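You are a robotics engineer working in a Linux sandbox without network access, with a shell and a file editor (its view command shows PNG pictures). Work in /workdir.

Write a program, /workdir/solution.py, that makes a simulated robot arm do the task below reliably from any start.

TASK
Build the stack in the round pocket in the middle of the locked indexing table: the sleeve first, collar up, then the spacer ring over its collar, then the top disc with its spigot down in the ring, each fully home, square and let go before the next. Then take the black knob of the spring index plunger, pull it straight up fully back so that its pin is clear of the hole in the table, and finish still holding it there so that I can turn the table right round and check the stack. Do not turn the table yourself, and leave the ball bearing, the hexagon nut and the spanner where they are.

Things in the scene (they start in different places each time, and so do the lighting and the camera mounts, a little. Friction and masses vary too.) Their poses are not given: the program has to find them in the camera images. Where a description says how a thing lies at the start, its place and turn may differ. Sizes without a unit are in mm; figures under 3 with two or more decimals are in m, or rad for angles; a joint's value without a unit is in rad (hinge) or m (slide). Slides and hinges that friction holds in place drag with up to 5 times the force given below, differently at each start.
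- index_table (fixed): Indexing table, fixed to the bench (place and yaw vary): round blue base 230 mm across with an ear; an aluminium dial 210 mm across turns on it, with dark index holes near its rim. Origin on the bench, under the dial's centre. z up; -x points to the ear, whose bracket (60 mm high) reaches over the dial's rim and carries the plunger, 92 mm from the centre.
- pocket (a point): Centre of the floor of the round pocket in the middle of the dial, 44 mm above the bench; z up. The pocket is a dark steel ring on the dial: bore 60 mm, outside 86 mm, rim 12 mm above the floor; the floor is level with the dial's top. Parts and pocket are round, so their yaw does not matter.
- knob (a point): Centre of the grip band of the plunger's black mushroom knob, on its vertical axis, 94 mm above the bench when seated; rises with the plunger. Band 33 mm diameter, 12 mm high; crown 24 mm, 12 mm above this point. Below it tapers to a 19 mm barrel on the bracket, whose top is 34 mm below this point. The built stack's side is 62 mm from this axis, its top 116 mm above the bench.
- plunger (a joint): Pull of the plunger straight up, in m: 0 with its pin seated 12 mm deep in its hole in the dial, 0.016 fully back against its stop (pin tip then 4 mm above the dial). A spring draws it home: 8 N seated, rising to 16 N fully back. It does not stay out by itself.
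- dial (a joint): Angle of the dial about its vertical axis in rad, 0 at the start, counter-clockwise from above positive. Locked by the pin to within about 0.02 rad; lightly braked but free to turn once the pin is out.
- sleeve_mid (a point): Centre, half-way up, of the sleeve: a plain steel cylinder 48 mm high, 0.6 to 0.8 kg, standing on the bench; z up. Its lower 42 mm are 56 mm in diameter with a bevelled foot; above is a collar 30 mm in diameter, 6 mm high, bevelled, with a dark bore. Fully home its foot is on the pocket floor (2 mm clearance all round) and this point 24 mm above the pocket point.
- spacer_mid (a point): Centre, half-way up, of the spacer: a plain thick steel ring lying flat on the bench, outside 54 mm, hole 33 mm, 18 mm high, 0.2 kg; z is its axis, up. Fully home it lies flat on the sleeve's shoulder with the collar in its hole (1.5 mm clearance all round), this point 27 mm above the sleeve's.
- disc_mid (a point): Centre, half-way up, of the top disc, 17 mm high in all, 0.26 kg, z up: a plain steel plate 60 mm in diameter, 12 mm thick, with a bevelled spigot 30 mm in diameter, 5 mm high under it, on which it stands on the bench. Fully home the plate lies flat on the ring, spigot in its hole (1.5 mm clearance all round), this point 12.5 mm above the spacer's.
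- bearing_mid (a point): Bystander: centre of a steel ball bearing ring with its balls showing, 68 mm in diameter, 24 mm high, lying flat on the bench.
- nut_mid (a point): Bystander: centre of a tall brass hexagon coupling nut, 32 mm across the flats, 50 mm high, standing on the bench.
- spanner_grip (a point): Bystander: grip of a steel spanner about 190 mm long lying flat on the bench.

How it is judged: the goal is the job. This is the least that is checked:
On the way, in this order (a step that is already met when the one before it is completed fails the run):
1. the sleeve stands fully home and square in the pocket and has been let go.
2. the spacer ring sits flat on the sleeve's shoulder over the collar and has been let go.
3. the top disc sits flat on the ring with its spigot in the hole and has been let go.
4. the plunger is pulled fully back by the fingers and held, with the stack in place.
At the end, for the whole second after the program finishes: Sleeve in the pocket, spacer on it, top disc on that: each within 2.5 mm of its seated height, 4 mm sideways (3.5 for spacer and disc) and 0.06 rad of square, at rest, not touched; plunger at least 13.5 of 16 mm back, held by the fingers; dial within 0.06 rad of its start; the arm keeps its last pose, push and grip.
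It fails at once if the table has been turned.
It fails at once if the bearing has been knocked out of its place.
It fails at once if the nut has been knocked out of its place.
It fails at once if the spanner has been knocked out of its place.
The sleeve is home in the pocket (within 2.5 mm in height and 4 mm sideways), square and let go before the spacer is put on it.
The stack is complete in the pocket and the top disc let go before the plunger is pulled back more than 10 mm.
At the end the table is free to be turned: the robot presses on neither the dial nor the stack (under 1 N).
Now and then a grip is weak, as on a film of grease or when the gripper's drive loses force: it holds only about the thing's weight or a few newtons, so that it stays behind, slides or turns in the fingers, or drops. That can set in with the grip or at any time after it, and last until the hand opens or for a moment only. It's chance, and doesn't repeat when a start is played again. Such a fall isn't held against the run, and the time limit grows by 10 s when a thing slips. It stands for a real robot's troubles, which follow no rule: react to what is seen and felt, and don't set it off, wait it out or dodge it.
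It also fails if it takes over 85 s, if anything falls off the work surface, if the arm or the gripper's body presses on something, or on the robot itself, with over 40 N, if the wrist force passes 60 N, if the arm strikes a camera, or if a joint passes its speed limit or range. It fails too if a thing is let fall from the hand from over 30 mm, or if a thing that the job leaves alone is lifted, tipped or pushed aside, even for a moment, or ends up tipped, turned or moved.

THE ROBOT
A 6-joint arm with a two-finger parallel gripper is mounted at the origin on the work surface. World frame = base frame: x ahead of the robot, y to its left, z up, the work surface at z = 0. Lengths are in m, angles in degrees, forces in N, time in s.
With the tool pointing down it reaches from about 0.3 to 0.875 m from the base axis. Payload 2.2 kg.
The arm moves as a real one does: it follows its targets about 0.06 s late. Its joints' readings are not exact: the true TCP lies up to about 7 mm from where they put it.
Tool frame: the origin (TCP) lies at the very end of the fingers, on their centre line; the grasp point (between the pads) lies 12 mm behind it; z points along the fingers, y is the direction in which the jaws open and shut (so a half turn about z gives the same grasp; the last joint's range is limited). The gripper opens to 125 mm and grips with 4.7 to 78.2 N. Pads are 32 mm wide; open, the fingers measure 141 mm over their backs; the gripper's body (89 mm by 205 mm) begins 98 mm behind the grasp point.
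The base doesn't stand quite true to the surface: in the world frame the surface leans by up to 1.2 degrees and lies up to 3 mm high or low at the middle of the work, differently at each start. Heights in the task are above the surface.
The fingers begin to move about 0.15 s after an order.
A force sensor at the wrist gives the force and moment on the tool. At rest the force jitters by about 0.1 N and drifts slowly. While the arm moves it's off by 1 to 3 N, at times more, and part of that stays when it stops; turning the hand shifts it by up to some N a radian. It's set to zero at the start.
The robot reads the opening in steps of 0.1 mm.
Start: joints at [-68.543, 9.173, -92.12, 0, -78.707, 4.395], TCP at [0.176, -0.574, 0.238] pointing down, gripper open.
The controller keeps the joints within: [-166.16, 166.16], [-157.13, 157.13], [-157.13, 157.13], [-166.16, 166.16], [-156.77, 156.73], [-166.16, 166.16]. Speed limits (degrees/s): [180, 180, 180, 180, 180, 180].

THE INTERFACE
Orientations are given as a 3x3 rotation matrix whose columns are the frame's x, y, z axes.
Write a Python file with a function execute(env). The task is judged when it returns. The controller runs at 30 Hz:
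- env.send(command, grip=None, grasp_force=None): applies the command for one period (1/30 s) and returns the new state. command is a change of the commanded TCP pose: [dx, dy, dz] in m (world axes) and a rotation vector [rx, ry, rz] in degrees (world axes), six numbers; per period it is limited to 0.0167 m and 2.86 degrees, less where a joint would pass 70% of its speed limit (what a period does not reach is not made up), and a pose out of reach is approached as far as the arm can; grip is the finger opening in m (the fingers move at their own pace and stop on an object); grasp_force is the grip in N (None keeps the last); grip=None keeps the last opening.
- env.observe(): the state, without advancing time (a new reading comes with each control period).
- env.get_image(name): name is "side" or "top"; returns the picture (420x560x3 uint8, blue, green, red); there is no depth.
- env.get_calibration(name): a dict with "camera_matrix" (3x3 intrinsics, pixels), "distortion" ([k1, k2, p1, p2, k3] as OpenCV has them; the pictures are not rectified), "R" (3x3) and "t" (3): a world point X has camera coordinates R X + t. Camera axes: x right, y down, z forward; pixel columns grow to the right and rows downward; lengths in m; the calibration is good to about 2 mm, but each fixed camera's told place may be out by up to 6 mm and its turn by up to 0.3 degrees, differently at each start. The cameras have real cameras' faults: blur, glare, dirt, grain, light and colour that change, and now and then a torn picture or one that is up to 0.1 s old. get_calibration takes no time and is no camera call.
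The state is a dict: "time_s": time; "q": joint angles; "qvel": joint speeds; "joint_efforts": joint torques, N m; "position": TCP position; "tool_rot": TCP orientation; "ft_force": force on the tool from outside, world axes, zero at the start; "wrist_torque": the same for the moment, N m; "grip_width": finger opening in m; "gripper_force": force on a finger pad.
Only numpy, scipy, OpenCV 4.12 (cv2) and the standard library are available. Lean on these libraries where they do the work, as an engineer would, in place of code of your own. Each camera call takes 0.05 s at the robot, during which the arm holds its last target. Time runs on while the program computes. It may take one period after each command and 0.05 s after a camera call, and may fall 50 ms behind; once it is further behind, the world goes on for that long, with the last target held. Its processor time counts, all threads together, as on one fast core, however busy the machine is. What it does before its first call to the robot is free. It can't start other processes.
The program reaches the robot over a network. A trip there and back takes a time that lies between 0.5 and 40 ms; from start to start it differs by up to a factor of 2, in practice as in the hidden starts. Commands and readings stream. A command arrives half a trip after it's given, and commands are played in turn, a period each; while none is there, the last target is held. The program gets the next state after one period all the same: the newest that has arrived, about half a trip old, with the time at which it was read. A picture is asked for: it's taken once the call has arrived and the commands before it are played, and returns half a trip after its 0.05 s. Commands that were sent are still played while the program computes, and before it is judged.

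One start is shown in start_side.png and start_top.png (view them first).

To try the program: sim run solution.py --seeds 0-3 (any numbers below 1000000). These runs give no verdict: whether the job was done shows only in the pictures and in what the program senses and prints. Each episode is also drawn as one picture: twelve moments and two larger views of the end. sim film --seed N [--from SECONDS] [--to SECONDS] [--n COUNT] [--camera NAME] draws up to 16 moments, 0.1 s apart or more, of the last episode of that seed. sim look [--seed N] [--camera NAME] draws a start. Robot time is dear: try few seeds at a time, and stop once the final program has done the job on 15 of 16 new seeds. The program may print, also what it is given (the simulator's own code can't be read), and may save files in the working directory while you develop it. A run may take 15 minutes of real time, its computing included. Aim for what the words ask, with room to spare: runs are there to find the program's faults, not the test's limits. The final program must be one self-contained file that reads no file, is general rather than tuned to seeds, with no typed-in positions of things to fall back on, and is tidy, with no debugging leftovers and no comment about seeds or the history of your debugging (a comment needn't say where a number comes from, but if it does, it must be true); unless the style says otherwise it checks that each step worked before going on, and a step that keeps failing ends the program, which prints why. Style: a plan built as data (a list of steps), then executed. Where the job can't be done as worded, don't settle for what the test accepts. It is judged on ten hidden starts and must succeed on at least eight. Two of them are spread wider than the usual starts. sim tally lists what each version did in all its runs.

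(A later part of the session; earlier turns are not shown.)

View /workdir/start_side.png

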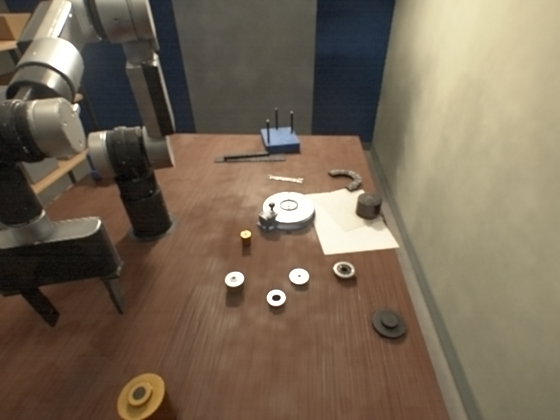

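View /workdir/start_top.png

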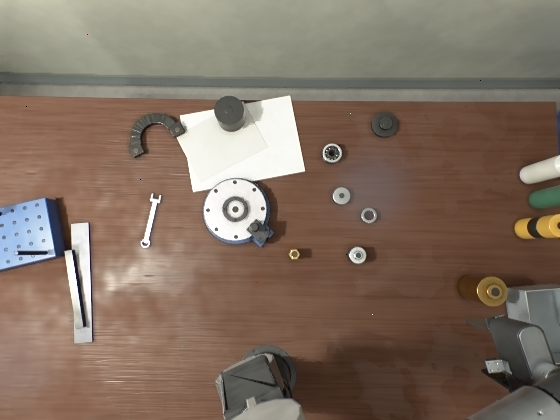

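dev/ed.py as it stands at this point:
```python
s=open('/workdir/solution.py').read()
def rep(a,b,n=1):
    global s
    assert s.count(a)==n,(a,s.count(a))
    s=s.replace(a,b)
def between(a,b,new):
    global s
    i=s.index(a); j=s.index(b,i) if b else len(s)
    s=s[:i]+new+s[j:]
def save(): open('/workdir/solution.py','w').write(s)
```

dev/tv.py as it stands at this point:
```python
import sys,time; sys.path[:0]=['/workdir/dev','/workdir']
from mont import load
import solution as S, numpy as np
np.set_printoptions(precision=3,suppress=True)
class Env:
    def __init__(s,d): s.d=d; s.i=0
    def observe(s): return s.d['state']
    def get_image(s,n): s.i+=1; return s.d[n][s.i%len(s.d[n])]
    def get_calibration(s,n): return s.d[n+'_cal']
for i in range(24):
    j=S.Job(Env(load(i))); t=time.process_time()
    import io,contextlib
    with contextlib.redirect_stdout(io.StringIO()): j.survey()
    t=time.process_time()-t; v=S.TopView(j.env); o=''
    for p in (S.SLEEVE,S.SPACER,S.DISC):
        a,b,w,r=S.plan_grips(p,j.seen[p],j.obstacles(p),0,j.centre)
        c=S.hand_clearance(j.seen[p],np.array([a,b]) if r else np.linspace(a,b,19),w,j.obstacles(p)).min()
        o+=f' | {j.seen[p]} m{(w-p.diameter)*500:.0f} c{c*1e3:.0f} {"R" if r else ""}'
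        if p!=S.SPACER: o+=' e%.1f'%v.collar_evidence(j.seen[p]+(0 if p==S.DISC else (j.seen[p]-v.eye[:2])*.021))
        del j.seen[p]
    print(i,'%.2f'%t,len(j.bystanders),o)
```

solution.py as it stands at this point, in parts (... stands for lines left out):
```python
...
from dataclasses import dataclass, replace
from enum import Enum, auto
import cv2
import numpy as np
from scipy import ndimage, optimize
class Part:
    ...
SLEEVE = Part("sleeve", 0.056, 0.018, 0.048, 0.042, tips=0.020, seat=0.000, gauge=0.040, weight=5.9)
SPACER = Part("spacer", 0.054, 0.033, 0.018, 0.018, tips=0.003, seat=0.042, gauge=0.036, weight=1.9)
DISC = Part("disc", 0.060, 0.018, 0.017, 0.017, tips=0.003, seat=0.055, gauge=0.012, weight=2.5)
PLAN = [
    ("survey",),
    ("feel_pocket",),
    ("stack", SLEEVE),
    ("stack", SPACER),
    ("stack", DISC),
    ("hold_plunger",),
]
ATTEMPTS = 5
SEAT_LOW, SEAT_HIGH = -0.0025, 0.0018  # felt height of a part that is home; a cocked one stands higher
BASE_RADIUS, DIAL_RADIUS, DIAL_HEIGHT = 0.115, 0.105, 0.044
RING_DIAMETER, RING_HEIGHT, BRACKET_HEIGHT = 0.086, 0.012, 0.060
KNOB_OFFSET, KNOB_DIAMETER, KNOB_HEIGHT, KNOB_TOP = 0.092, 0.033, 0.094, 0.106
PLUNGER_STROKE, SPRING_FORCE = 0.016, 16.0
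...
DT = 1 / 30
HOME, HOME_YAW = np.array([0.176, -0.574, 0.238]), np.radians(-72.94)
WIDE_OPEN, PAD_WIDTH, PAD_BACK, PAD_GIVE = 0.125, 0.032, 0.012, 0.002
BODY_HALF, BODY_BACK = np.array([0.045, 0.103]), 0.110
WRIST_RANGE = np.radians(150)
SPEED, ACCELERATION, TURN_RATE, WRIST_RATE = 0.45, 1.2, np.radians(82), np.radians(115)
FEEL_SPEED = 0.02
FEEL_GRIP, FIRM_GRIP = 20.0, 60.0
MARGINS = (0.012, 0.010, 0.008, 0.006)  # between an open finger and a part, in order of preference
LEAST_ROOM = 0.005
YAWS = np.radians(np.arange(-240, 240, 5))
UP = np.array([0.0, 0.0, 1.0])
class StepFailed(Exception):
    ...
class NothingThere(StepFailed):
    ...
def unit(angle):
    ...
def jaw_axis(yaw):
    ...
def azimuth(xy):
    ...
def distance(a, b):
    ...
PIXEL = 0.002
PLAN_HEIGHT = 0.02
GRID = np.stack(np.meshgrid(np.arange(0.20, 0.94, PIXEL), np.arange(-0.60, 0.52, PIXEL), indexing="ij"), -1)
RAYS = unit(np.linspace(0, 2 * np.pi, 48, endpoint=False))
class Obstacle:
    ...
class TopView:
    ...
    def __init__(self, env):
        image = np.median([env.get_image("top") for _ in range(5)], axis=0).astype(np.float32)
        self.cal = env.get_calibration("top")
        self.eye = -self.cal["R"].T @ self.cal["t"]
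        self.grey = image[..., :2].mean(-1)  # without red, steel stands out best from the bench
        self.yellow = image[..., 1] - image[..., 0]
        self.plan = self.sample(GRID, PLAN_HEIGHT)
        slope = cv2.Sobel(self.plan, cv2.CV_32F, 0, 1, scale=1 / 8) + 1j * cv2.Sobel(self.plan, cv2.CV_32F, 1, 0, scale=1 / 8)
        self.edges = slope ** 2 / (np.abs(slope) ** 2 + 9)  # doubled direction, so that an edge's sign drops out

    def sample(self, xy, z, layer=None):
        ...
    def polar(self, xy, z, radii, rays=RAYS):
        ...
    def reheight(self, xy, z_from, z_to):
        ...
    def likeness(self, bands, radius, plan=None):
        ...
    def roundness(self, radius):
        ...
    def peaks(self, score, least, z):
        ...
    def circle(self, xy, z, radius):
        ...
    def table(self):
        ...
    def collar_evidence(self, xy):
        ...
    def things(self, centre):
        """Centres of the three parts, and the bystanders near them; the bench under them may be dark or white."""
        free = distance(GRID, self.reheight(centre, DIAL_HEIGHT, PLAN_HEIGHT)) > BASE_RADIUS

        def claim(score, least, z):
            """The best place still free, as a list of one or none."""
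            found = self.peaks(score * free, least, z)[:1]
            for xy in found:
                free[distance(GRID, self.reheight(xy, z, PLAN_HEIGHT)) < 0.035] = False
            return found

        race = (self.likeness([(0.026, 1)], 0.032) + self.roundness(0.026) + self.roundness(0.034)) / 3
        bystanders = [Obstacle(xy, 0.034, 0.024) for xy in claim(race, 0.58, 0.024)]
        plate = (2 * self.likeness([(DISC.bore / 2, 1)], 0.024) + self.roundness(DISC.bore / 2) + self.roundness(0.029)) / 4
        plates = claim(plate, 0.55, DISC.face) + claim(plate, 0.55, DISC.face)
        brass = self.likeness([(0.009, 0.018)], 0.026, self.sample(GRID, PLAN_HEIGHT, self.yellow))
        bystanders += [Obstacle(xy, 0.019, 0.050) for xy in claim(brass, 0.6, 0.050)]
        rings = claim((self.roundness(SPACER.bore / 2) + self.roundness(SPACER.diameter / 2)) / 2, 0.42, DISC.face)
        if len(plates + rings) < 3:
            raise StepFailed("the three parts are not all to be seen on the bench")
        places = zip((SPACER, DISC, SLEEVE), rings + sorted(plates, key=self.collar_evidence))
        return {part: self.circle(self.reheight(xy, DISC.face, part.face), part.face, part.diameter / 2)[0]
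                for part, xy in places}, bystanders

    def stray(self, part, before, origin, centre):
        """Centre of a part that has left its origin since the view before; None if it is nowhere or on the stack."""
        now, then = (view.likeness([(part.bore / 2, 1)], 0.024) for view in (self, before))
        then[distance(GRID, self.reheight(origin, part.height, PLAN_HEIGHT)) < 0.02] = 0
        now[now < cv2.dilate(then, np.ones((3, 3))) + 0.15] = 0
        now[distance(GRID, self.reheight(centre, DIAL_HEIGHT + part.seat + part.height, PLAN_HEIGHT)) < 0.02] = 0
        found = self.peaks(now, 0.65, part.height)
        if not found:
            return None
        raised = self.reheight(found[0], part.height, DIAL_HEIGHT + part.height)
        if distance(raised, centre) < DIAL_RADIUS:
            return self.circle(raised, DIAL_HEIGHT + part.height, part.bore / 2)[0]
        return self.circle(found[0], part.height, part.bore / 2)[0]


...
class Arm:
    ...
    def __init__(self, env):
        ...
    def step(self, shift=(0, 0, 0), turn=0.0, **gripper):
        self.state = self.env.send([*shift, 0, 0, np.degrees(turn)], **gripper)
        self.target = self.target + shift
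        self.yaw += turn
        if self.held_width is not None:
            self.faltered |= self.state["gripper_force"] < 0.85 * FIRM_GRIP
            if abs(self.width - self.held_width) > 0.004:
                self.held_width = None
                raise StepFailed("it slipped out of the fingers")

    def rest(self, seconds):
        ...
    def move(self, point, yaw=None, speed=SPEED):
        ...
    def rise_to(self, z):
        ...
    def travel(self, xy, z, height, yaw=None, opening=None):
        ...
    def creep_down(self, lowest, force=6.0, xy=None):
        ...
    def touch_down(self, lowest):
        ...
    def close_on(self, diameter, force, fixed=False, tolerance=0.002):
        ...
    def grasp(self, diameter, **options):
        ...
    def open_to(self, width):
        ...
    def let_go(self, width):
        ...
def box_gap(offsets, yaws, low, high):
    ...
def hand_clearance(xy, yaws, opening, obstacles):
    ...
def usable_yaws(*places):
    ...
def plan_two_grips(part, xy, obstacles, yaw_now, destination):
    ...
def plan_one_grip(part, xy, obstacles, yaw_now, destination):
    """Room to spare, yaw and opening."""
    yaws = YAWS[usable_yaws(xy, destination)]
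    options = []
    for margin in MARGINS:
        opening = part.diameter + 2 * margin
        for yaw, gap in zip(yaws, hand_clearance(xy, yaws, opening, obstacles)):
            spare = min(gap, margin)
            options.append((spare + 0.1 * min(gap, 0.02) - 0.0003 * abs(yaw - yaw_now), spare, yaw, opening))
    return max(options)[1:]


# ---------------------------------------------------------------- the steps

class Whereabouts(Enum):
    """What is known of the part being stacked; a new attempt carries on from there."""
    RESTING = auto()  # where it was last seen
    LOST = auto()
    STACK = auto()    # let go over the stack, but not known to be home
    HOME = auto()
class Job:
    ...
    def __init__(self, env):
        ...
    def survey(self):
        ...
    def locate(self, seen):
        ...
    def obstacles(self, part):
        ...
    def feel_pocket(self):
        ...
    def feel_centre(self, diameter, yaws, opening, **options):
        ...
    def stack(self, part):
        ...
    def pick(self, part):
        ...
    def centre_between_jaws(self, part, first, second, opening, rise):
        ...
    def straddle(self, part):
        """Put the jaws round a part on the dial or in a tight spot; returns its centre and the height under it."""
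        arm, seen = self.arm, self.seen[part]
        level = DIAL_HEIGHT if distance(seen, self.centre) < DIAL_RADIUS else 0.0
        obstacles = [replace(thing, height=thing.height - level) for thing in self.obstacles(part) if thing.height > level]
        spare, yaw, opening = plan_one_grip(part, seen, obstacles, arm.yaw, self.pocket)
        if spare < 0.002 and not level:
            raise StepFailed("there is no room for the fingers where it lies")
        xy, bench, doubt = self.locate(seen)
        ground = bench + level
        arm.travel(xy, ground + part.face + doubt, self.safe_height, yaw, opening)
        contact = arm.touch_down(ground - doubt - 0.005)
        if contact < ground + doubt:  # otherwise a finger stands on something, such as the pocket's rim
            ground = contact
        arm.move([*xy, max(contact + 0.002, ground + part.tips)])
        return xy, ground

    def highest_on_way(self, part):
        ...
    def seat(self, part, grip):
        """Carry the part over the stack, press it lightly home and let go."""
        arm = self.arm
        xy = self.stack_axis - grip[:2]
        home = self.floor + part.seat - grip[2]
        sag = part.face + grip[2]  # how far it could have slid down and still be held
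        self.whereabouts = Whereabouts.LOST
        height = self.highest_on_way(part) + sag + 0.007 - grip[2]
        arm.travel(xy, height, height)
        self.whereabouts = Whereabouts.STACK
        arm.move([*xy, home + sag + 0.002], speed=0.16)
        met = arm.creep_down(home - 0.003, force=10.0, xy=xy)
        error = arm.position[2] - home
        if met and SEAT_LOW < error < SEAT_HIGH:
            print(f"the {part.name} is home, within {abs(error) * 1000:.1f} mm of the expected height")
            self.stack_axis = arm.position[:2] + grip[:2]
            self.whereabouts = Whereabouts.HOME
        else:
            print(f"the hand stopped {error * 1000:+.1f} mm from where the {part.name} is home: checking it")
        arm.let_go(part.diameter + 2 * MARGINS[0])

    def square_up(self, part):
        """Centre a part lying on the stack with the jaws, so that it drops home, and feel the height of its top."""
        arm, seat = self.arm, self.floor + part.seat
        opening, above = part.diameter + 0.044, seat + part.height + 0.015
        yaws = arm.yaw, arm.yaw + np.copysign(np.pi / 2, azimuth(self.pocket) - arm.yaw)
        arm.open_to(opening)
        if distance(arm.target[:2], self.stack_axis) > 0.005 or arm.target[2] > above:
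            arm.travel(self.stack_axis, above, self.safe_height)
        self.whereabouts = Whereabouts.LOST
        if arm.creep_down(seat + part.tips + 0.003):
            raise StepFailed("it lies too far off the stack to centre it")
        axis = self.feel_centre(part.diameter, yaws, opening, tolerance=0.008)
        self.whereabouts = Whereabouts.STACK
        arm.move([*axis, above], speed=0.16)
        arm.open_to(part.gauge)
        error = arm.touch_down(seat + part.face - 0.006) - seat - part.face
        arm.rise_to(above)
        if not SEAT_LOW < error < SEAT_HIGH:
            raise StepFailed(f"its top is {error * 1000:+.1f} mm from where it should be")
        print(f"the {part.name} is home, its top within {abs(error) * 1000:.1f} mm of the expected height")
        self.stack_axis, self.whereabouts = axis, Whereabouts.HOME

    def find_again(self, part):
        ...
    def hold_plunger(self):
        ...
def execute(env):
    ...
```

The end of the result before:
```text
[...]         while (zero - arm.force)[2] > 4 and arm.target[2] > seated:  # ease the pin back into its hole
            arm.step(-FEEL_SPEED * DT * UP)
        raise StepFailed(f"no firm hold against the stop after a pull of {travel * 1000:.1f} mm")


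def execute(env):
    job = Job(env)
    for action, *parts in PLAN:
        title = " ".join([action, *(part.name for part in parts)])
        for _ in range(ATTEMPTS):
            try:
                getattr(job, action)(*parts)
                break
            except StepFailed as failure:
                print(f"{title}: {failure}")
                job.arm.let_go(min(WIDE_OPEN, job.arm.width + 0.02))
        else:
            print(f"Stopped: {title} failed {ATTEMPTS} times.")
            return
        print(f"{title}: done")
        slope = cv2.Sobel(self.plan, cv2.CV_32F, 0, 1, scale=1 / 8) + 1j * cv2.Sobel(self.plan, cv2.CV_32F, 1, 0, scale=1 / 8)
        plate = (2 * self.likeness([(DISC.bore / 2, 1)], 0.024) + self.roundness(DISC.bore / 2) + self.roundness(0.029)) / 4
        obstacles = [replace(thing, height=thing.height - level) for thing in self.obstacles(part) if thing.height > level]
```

```bash
cd /workdir; cat > dev/edit9.py <<'E'
from ed import *
import ed
rep('''            if abs(self.width - self.held_width) > 0.004:''','''            if self.width < self.held_width - 0.004 and self.state["gripper_force"] < 2:''')
rep('''        slope = cv2.Sobel(self.plan, cv2.CV_32F, 0, 1, scale=1 / 8) + 1j * cv2.Sobel(self.plan, cv2.CV_32F, 1, 0, scale=1 / 8)
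''','''        slope = (cv2.Sobel(self.plan, cv2.CV_32F, 0, 1) + 1j * cv2.Sobel(self.plan, cv2.CV_32F, 1, 0)) / 8
''')
rep('''        plate = (2 * self.likeness([(DISC.bore / 2, 1)], 0.024) + self.roundness(DISC.bore / 2) + self.roundness(0.029)) / 4
''','''        bore = DISC.bore / 2  # from above, sleeve and disc are both plates with a small dark bore
        plate = (2 * self.likeness([(bore, 1)], 0.024) + self.roundness(bore) + self.roundness(0.029)) / 4
''')
rep('''thing.height - level) for thing in self.obstacles(part) if''','''thing.height - level)
                     for thing in self.obstacles(part) if''')
rep('Whereabouts.HOME','Whereabouts.SEATED',2); rep('    HOME = auto()','    SEATED = auto()')
rep('"""Centre of a part that has left its origin since the view before; None if it is nowhere or on the stack."""','"""Centre of a mislaid part, found as a bore that is new since the view before; the stack is left out."""')
save()
E
(cd dev; python3 edit9.py); python3 dev/tv.py 2>&1 | tail -1; sim run solution.py --seeds 200-203; sim run solution.py --seeds 204-207
```

```text
AttributeError: module 'solution' has no attribute 'plan_grips'. Did you mean: 'plan_two_grips'?
seed 200: ran (57.18 s, 0.27 s of it while the program computed)
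  peaks (forces smoothed over 0.04 s; joint_speed as a share of its limit): {'wrist_N': 31.18, 'joint_speed': 0.45}
  printed:
    survey: done
    feel_pocket: done
    the grip on the sleeve is weak: putting it back to grip again
    the sleeve is home, within 0.5 mm of the expected height
    stack sleeve: done
    the spacer is home, within 0.2 mm of the expected height
    stack spacer: done
    the disc is home, within 0.5 mm of the expected height
    stack disc: done
    the plunger is held 16.1 mm back with 25 N
    hold_plunger: done
seed 201: ran (54.98 s, 0.24 s of it while the program computed)
  peaks (forces smoothed over 0.04 s; joint_speed as a share of its limit): {'wrist_N': 28.37, 'joint_speed': 0.46}
  printed:
    survey: done
    feel_pocket: done
    the sleeve is home, within 0.6 mm of the expected height
    stack sleeve: done
    the spacer is home, within 0.2 mm of the expected height
    stack spacer: done
    the disc is home, within 0.6 mm of the expected height
    stack disc: done
    the plunger is held 16.1 mm back with 29 N
    hold_plunger: done
seed 202: ran (55.02 s, 0.25 s of it while the program computed)
  peaks (forces smoothed over 0.04 s; joint_speed as a share of its limit): {'wrist_N': 28.24, 'joint_speed': 0.46}
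  printed:
    survey: done
    feel_pocket: done
    the sleeve is home, within 0.4 mm of the expected height
    stack sleeve: done
    the spacer is home, within 0.1 mm of the expected height
    stack spacer: done
    the disc is home, within 0.2 mm of the expected height
    stack disc: done
    the plunger is held 16.1 mm back with 26 N
    hold_plunger: done
seed 203: ran (55.8 s, 0.25 s of it while the program computed)
  peaks (forces smoothed over 0.04 s; joint_speed as a share of its limit): {'wrist_N': 29.05, 'joint_speed': 0.45}
  printed:
    survey: done
    feel_pocket: done
    the sleeve is home, within 0.1 mm of the expected height
    stack sleeve: done
    the spacer is home, within 0.2 mm of the expected height
    stack spacer: done
    the disc is home, within 0.1 mm of the expected height
    stack disc: done
    the plunger is held 16.1 mm back with 27 N
    hold_plunger: done
seed 200 drawn, picture: /workdir/pics/film_56_200.png
seed 201 drawn, picture: /workdir/pics/film_56_201.png
seed 202 drawn, picture: /workdir/pics/film_56_202.png
seed 203 drawn, picture: /workdir/pics/film_56_203.png
4 run
seed 204: ran (59.12 s, 0.28 s of it while the program computed)
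  peaks (forces smoothed over 0.04 s; joint_speed as a share of its limit): {'wrist_N': 29.23, 'joint_speed': 0.45}
  printed:
    survey: done
    feel_pocket: done
    the sleeve is home, within 0.0 mm of the expected height
    stack sleeve: done
    the grip on the spacer is weak: putting it back to grip again
    the spacer is home, within 0.4 mm of the expected height
    stack spacer: done
    the disc is home, within 0.2 mm of the expected height
    stack disc: done
    the plunger is held 16.1 mm back with 27 N
    hold_plunger: done
seed 205: ran (53.34 s, 0.28 s of it while the program computed)
  peaks (forces smoothed over 0.04 s; joint_speed as a share of its limit): {'wrist_N': 30.32, 'joint_speed': 0.45}
  printed:
    survey: done
    feel_pocket: done
    the sleeve is home, within 0.1 mm of the expected height
    stack sleeve: done
    the spacer is home, within 0.2 mm of the expected height
    stack spacer: done
    the disc is home, within 0.1 mm of the expected height
    stack disc: done
    the plunger is held 16.1 mm back with 25 N
    hold_plunger: done
seed 206: ran (57.93 s, 0.28 s of it while the program computed)
  peaks (forces smoothed over 0.04 s; joint_speed as a share of its limit): {'wrist_N': 30.4, 'joint_speed': 0.49}
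  printed:
    survey: done
    feel_pocket: done
    the sleeve is home, within 0.2 mm of the expected height
    stack sleeve: done
    the spacer is home, within 0.3 mm of the expected height
    stack spacer: done
    the disc is home, within 0.0 mm of the expected height
    stack disc: done
    the plunger is held 16.1 mm back with 25 N
    hold_plunger: done
seed 207: ran (57.65 s, 0.28 s of it while the program computed)
  peaks (forces smoothed over 0.04 s; joint_speed as a share of its limit): {'wrist_N': 29.38, 'joint_speed': 0.46}
  printed:
    survey: done
    feel_pocket: done
    the grip on the sleeve is weak: putting it back to grip again
    the sleeve is home, within 0.1 mm of the expected height
    stack sleeve: done
    the spacer is home, within 0.7 mm of the expected height
    stack spacer: done
    the disc is home, within 0.2 mm of the expected height
    stack disc: done
    the plunger is held 16.1 mm back with 27 N
    hold_plunger: done
seed 204 drawn, picture: /workdir/pics/film_60_204.png
seed 205 drawn, picture: /workdir/pics/film_60_205.png
seed 206 drawn, picture: /workdir/pics/film_60_206.png
seed 207 drawn, picture: /workdir/pics/film_60_207.png
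4 run
```

```bash
cd /workdir; (sim run solution.py --seeds 208-211; sim run solution.py --seeds 212-215) | grep -v ': done'; sim tally solution.py
python3 - <<'E'
import cv2,glob,numpy as np
for g in range(2):
    o=[]
    for s in range(200+8*g,208+8*g):
        im=cv2.imread(glob.glob(f'pics/film_*_{s}.png')[0]); 
        a=cv2.resize(im[675+100:675+330,120:480],None,fx=1.25,fy=1.25,interpolation=cv2.INTER_CUBIC); b=cv2.resize(im[675+150:675+310,600+215:600+435],(int(220*a.shape[0]/160),a.shape[0]),interpolation=cv2.INTER_CUBIC)
        t=np.hstack([a,b]); cv2.putText(t,str(s),(4,18),0,.6,(0,255,0),2); o.append(t)
    cv2.imwrite(f'pics/end{g}.png',np.vstack([np.hstack(o[k:k+2]) for k in range(0,8,2)]))
E
```

View /workdir/pics/end0.png

View /workdir/pics/end1.png

```text
seed 208: ran (62.26 s, 0.26 s of it while the program computed)
  peaks (forces smoothed over 0.04 s; joint_speed as a share of its limit): {'wrist_N': 29.02, 'joint_speed': 0.45}
  printed:
    the sleeve is home, within 0.6 mm of the expected height
    the spacer is home, within 0.1 mm of the expected height
    the grip on the disc is weak: putting it back to grip again
    the grip on the disc is weak: putting it back to grip again
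    the disc is home, within 0.4 mm of the expected height
    the plunger is held 16.1 mm back with 25 N
seed 209: ran (69.85 s, 0.28 s of it while the program computed)
  peaks (forces smoothed over 0.04 s; joint_speed as a share of its limit): {'wrist_N': 28.43, 'joint_speed': 0.54}
  printed:
    the grip on the sleeve is weak: putting it back to grip again
    the sleeve is home, within 0.2 mm of the expected height
    the spacer is home, within 0.5 mm of the expected height
    the grip on the disc is weak: putting it back to grip again
    the hand stopped -3.4 mm from where the disc is home: checking it
    the disc is home, its top within 0.9 mm of the expected height
    the plunger is held 16.1 mm back with 28 N
seed 210: ran (55.6 s, 0.26 s of it while the program computed)
  peaks (forces smoothed over 0.04 s; joint_speed as a share of its limit): {'wrist_N': 32.2, 'joint_speed': 0.45}
  printed:
    the sleeve is home, within 0.7 mm of the expected height
    the spacer is home, within 0.7 mm of the expected height
    the disc is home, within 1.0 mm of the expected height
    the plunger is held 16.1 mm back with 22 N
seed 211: ran (56.79 s, 0.25 s of it while the program computed)
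  peaks (forces smoothed over 0.04 s; joint_speed as a share of its limit): {'wrist_N': 28.34, 'joint_speed': 0.45}
  printed:
    the sleeve is home, within 0.3 mm of the expected height
    the spacer is home, within 0.0 mm of the expected height
    the disc is home, within 0.2 mm of the expected height
    the plunger is held 16.1 mm back with 26 N
seed 208 drawn, picture: /workdir/pics/film_64_208.png
seed 209 drawn, picture: /workdir/pics/film_64_209.png
seed 210 drawn, picture: /workdir/pics/film_64_210.png
seed 211 drawn, picture: /workdir/pics/film_64_211.png
4 run
seed 212: ran (57.66 s, 0.25 s of it while the program computed)
  peaks (forces smoothed over 0.04 s; joint_speed as a share of its limit): {'wrist_N': 29.29, 'joint_speed': 0.48}
  printed:
    the sleeve is home, within 0.1 mm of the expected height
    the spacer is home, within 0.5 mm of the expected height
    the disc is home, within 0.1 mm of the expected height
    the plunger is held 16.1 mm back with 25 N
seed 213: ran (60.43 s, 0.26 s of it while the program computed)
  peaks (forces smoothed over 0.04 s; joint_speed as a share of its limit): {'wrist_N': 29.08, 'joint_speed': 0.54}
  printed:
    the sleeve is home, within 0.1 mm of the expected height
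    the spacer is home, within 0.1 mm of the expected height
    the grip on the disc is weak: putting it back to grip again
    the grip on the disc is weak: putting it back to grip again
    the disc is home, within 0.1 mm of the expected height
    the plunger is held 16.1 mm back with 24 N
seed 214: ran (57.5 s, 0.31 s of it while the program computed)
  peaks (forces smoothed over 0.04 s; joint_speed as a share of its limit): {'wrist_N': 28.29, 'joint_speed': 0.52}
  printed:
    the sleeve is home, within 0.2 mm of the expected height
    the spacer is home, within 0.2 mm of the expected height
    the disc is home, within 0.4 mm of the expected height
    the plunger is held 16.1 mm back with 24 N
seed 215: ran (67.53 s, 0.37 s of it while the program computed)
  peaks (forces smoothed over 0.04 s; joint_speed as a share of its limit): {'wrist_N': 28.94, 'joint_speed': 0.52}
  printed:
    stack sleeve: it slipped out of the fingers
    the sleeve is home, within 0.7 mm of the expected height
    the spacer is home, within 0.2 mm of the expected height
    the disc is home, within 0.5 mm of the expected height
    the plunger is held 16.1 mm back with 26 N
seed 212 drawn, picture: /workdir/pics/film_68_212.png
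seed 213 drawn, picture: /workdir/pics/film_68_213.png
seed 214 drawn, picture: /workdir/pics/film_68_214.png
seed 215 drawn, picture: /workdir/pics/film_68_215.png
4 run
versions 1-10: 41 runs
version 11, dev/d1.py: 1 runs, on seeds 11; peak wrist force 31 N, highest fall 48 mm, largest shift of a thing to be left alone 0 mm
version 12, dev/d2.py: 1 runs, on seeds 12; peak wrist force 33 N, highest fall 30 mm, largest shift of a thing to be left alone 0 mm
version 13, dev/d3.py: 1 runs, on seeds 13; peak wrist force 29 N, highest fall 14 mm, largest shift of a thing to be left alone 0 mm
version 14, dev/d1.py: 1 runs, on seeds 14; peak wrist force 14 N, highest fall 48 mm, largest shift of a thing to be left alone 0 mm
version 15, dev/d2.py: 1 runs, on seeds 15; peak wrist force 29 N, highest fall 30 mm, largest shift of a thing to be left alone 0 mm
version 16, dev/d3.py: 1 runs, on seeds 16; peak wrist force 32 N, highest fall 14 mm, largest shift of a thing to be left alone 0 mm
version 17, dev/d1.py: 1 runs, on seeds 22; peak wrist force 29 N, highest fall 0 mm, largest shift of a thing to be left alone 0 mm
version 18, dev/d2.py: 1 runs, on seeds 19; peak wrist force 30 N, highest fall 25 mm, largest shift of a thing to be left alone 0 mm
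version 19, dev/d3.py: 1 runs, on seeds 21; peak wrist force 30 N, highest fall 20 mm, largest shift of a thing to be left alone 0 mm
version 20, dev/d1.py: 1 runs, on seeds 17; peak wrist force 12 N, highest fall 61 mm, largest shift of a thing to be left alone 0 mm
version 21, dev/d2.py: 1 runs, on seeds 18; peak wrist force 29 N, highest fall 61 mm, largest shift of a thing to be left alone 0 mm
version 22, solution.py as it stands: 16 runs, on seeds 200-215; peak wrist force 32 N, highest fall 58 mm, largest shift of a thing to be left alone 0 mm
```

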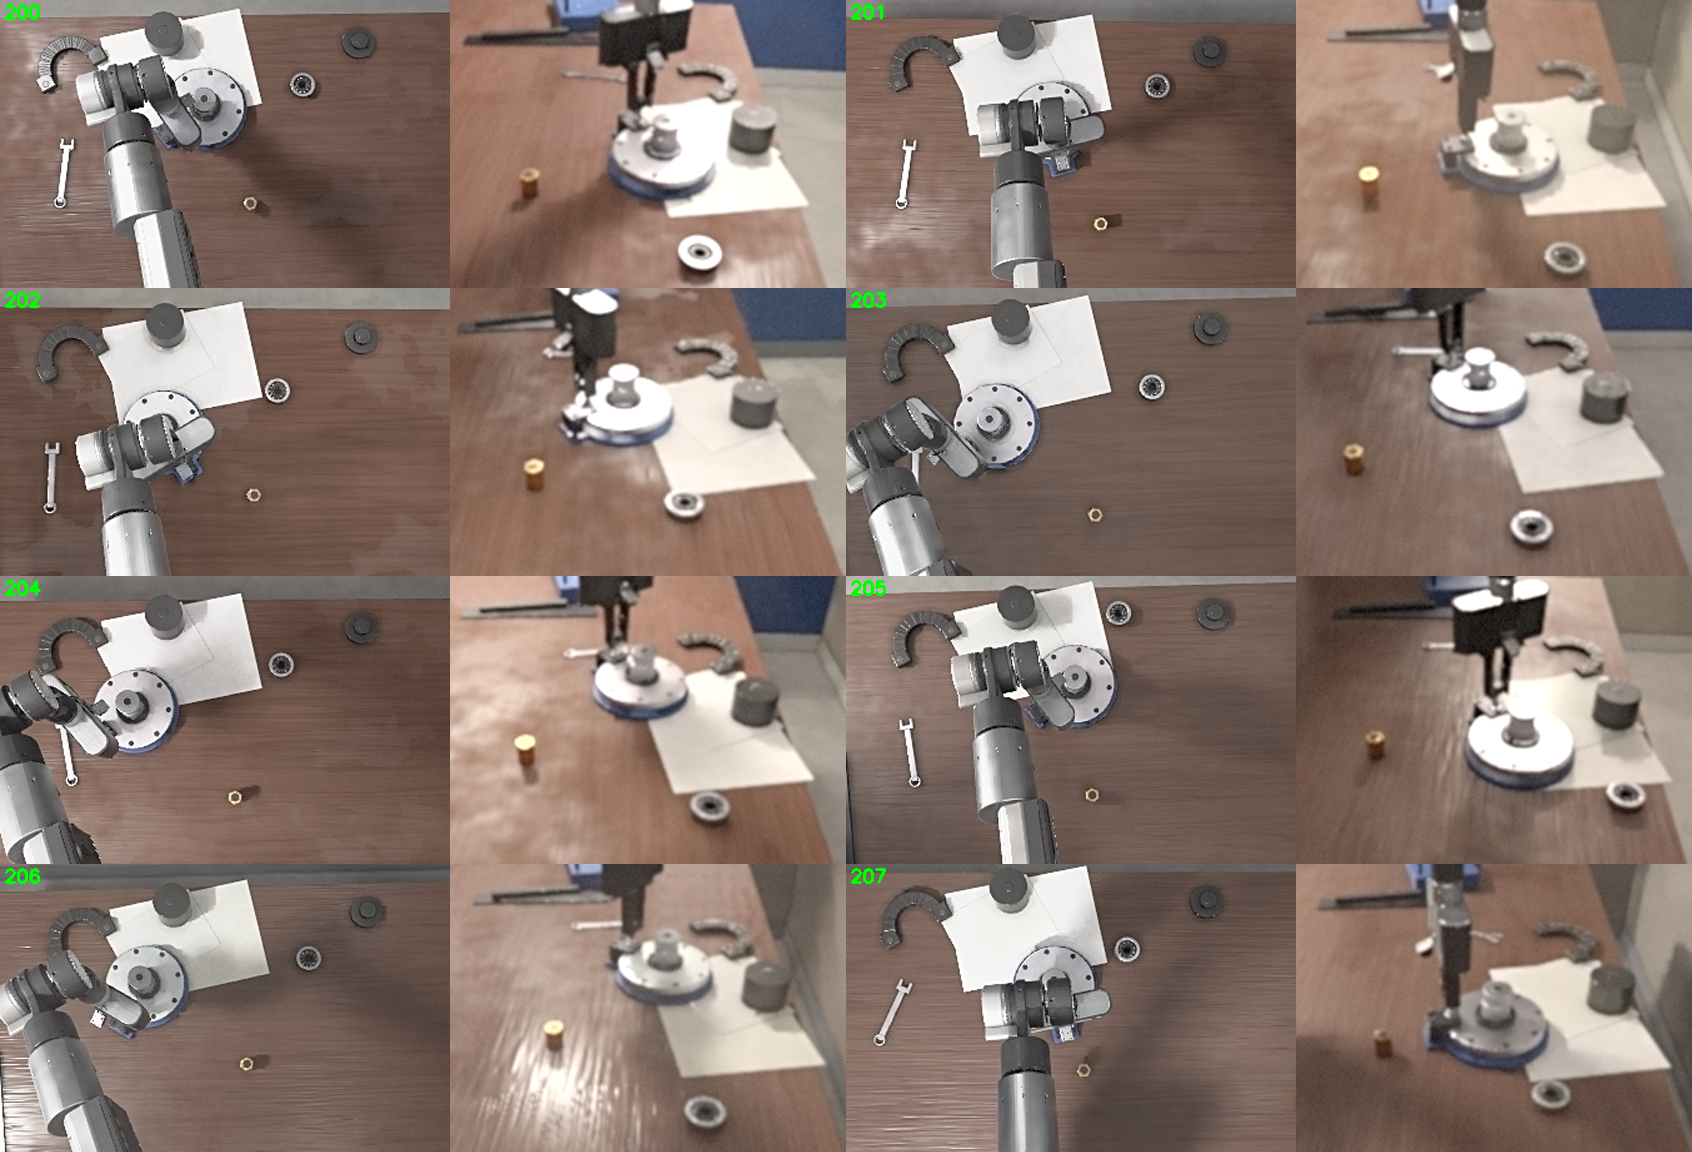

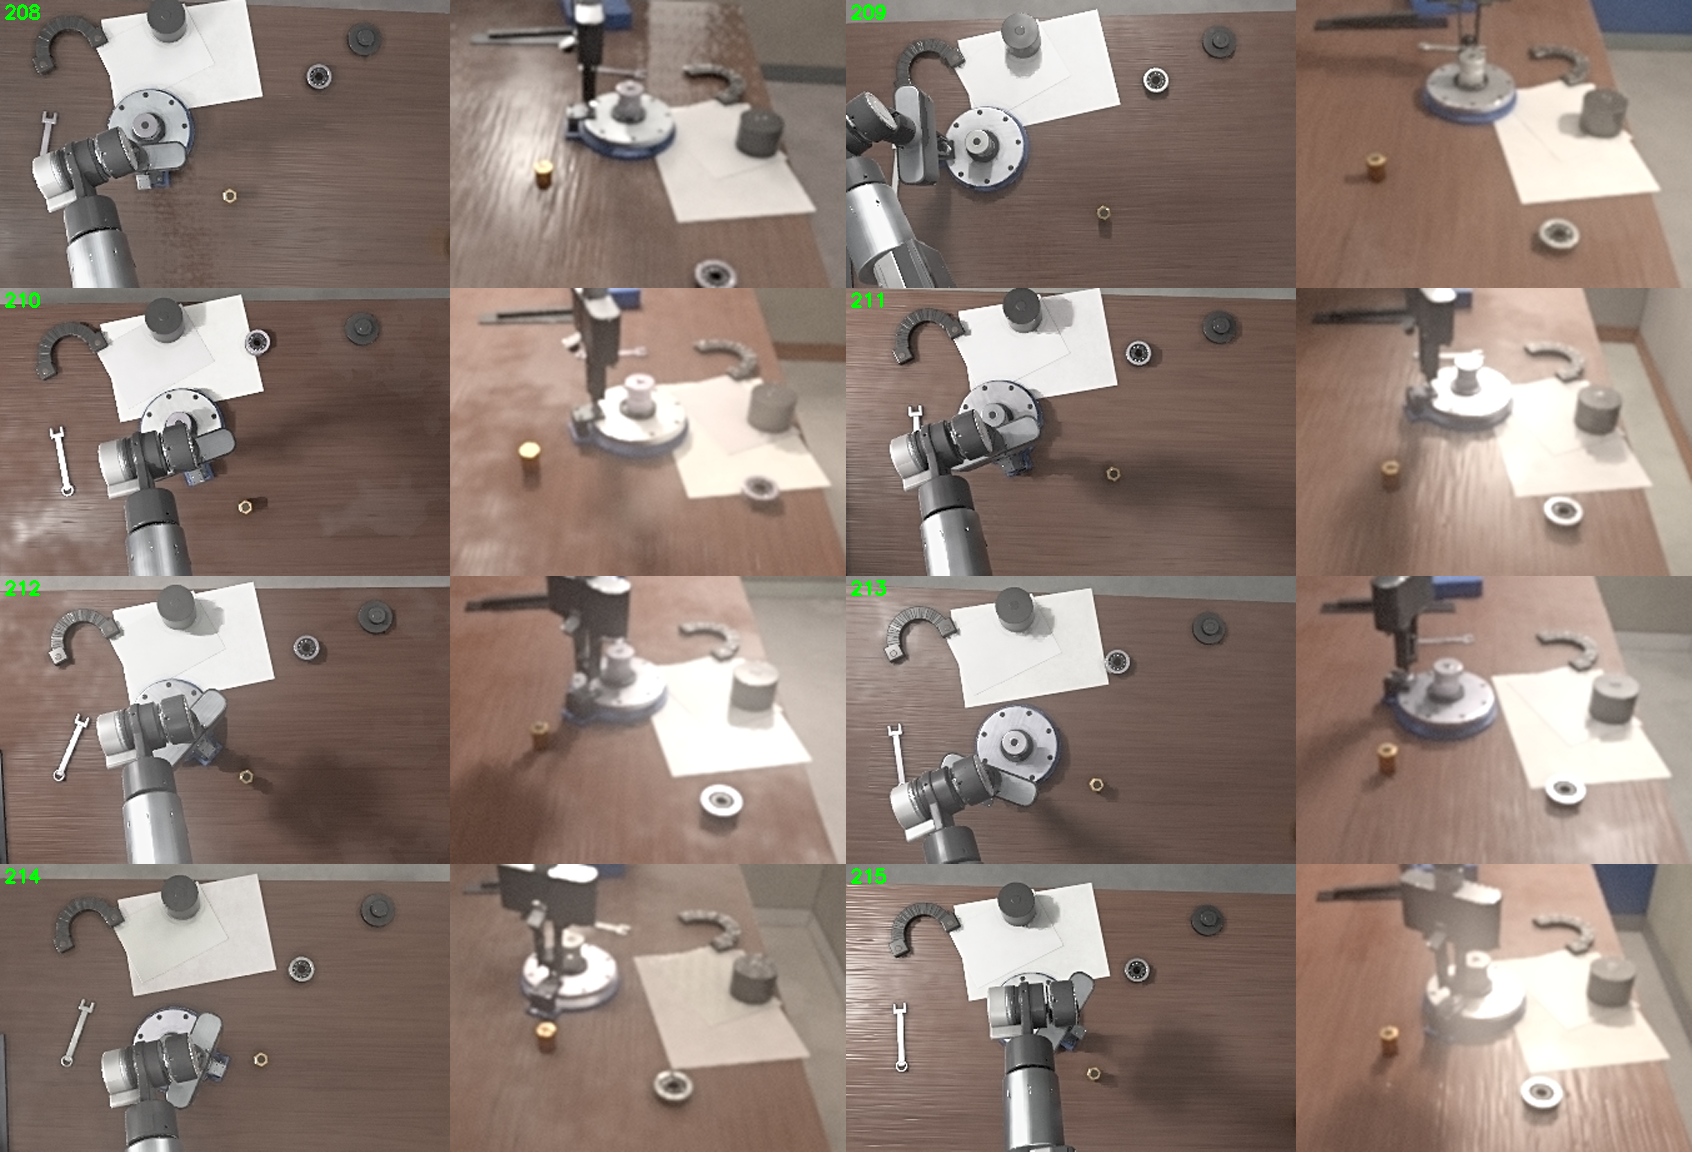

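```bash
cd /workdir; sim film --seed 215 --from 18 --to 22.5 --n 16; sim tally; grep -n -i -E "dbg|seed|pickle|open\(" solution.py
```

```text
picture: /workdir/pics/part_1_215.png
versions 1-10: 41 runs
version 11, dev/d1.py: 1 runs, on seeds 11; peak wrist force 31 N, highest fall 48 mm, largest shift of a thing to be left alone 0 mm
version 12, dev/d2.py: 1 runs, on seeds 12; peak wrist force 33 N, highest fall 30 mm, largest shift of a thing to be left alone 0 mm
version 13, dev/d3.py: 1 runs, on seeds 13; peak wrist force 29 N, highest fall 14 mm, largest shift of a thing to be left alone 0 mm
version 14, dev/d1.py: 1 runs, on seeds 14; peak wrist force 14 N, highest fall 48 mm, largest shift of a thing to be left alone 0 mm
version 15, dev/d2.py: 1 runs, on seeds 15; peak wrist force 29 N, highest fall 30 mm, largest shift of a thing to be left alone 0 mm
version 16, dev/d3.py: 1 runs, on seeds 16; peak wrist force 32 N, highest fall 14 mm, largest shift of a thing to be left alone 0 mm
version 17, dev/d1.py: 1 runs, on seeds 22; peak wrist force 29 N, highest fall 0 mm, largest shift of a thing to be left alone 0 mm
version 18, dev/d2.py: 1 runs, on seeds 19; peak wrist force 30 N, highest fall 25 mm, largest shift of a thing to be left alone 0 mm
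version 19, dev/d3.py: 1 runs, on seeds 21; peak wrist force 30 N, highest fall 20 mm, largest shift of a thing to be left alone 0 mm
version 20, dev/d1.py: 1 runs, on seeds 17; peak wrist force 12 N, highest fall 61 mm, largest shift of a thing to be left alone 0 mm
version 21, dev/d2.py: 1 runs, on seeds 18; peak wrist force 29 N, highest fall 61 mm, largest shift of a thing to be left alone 0 mm
version 22, solution.py as it stands: 16 runs, on seeds 200-215; peak wrist force 32 N, highest fall 58 mm, largest shift of a thing to be left alone 0 mm
```

View /workdir/pics/part_1_215.png

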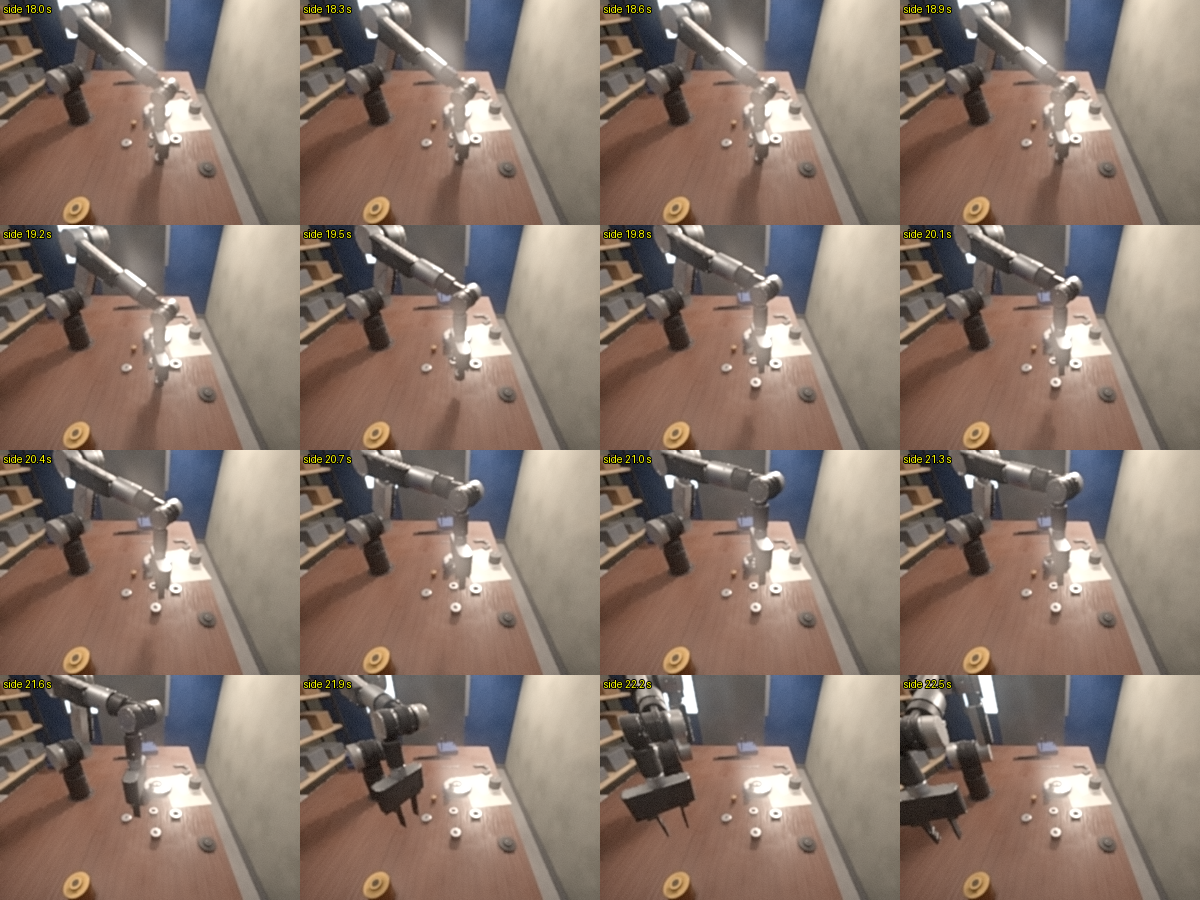

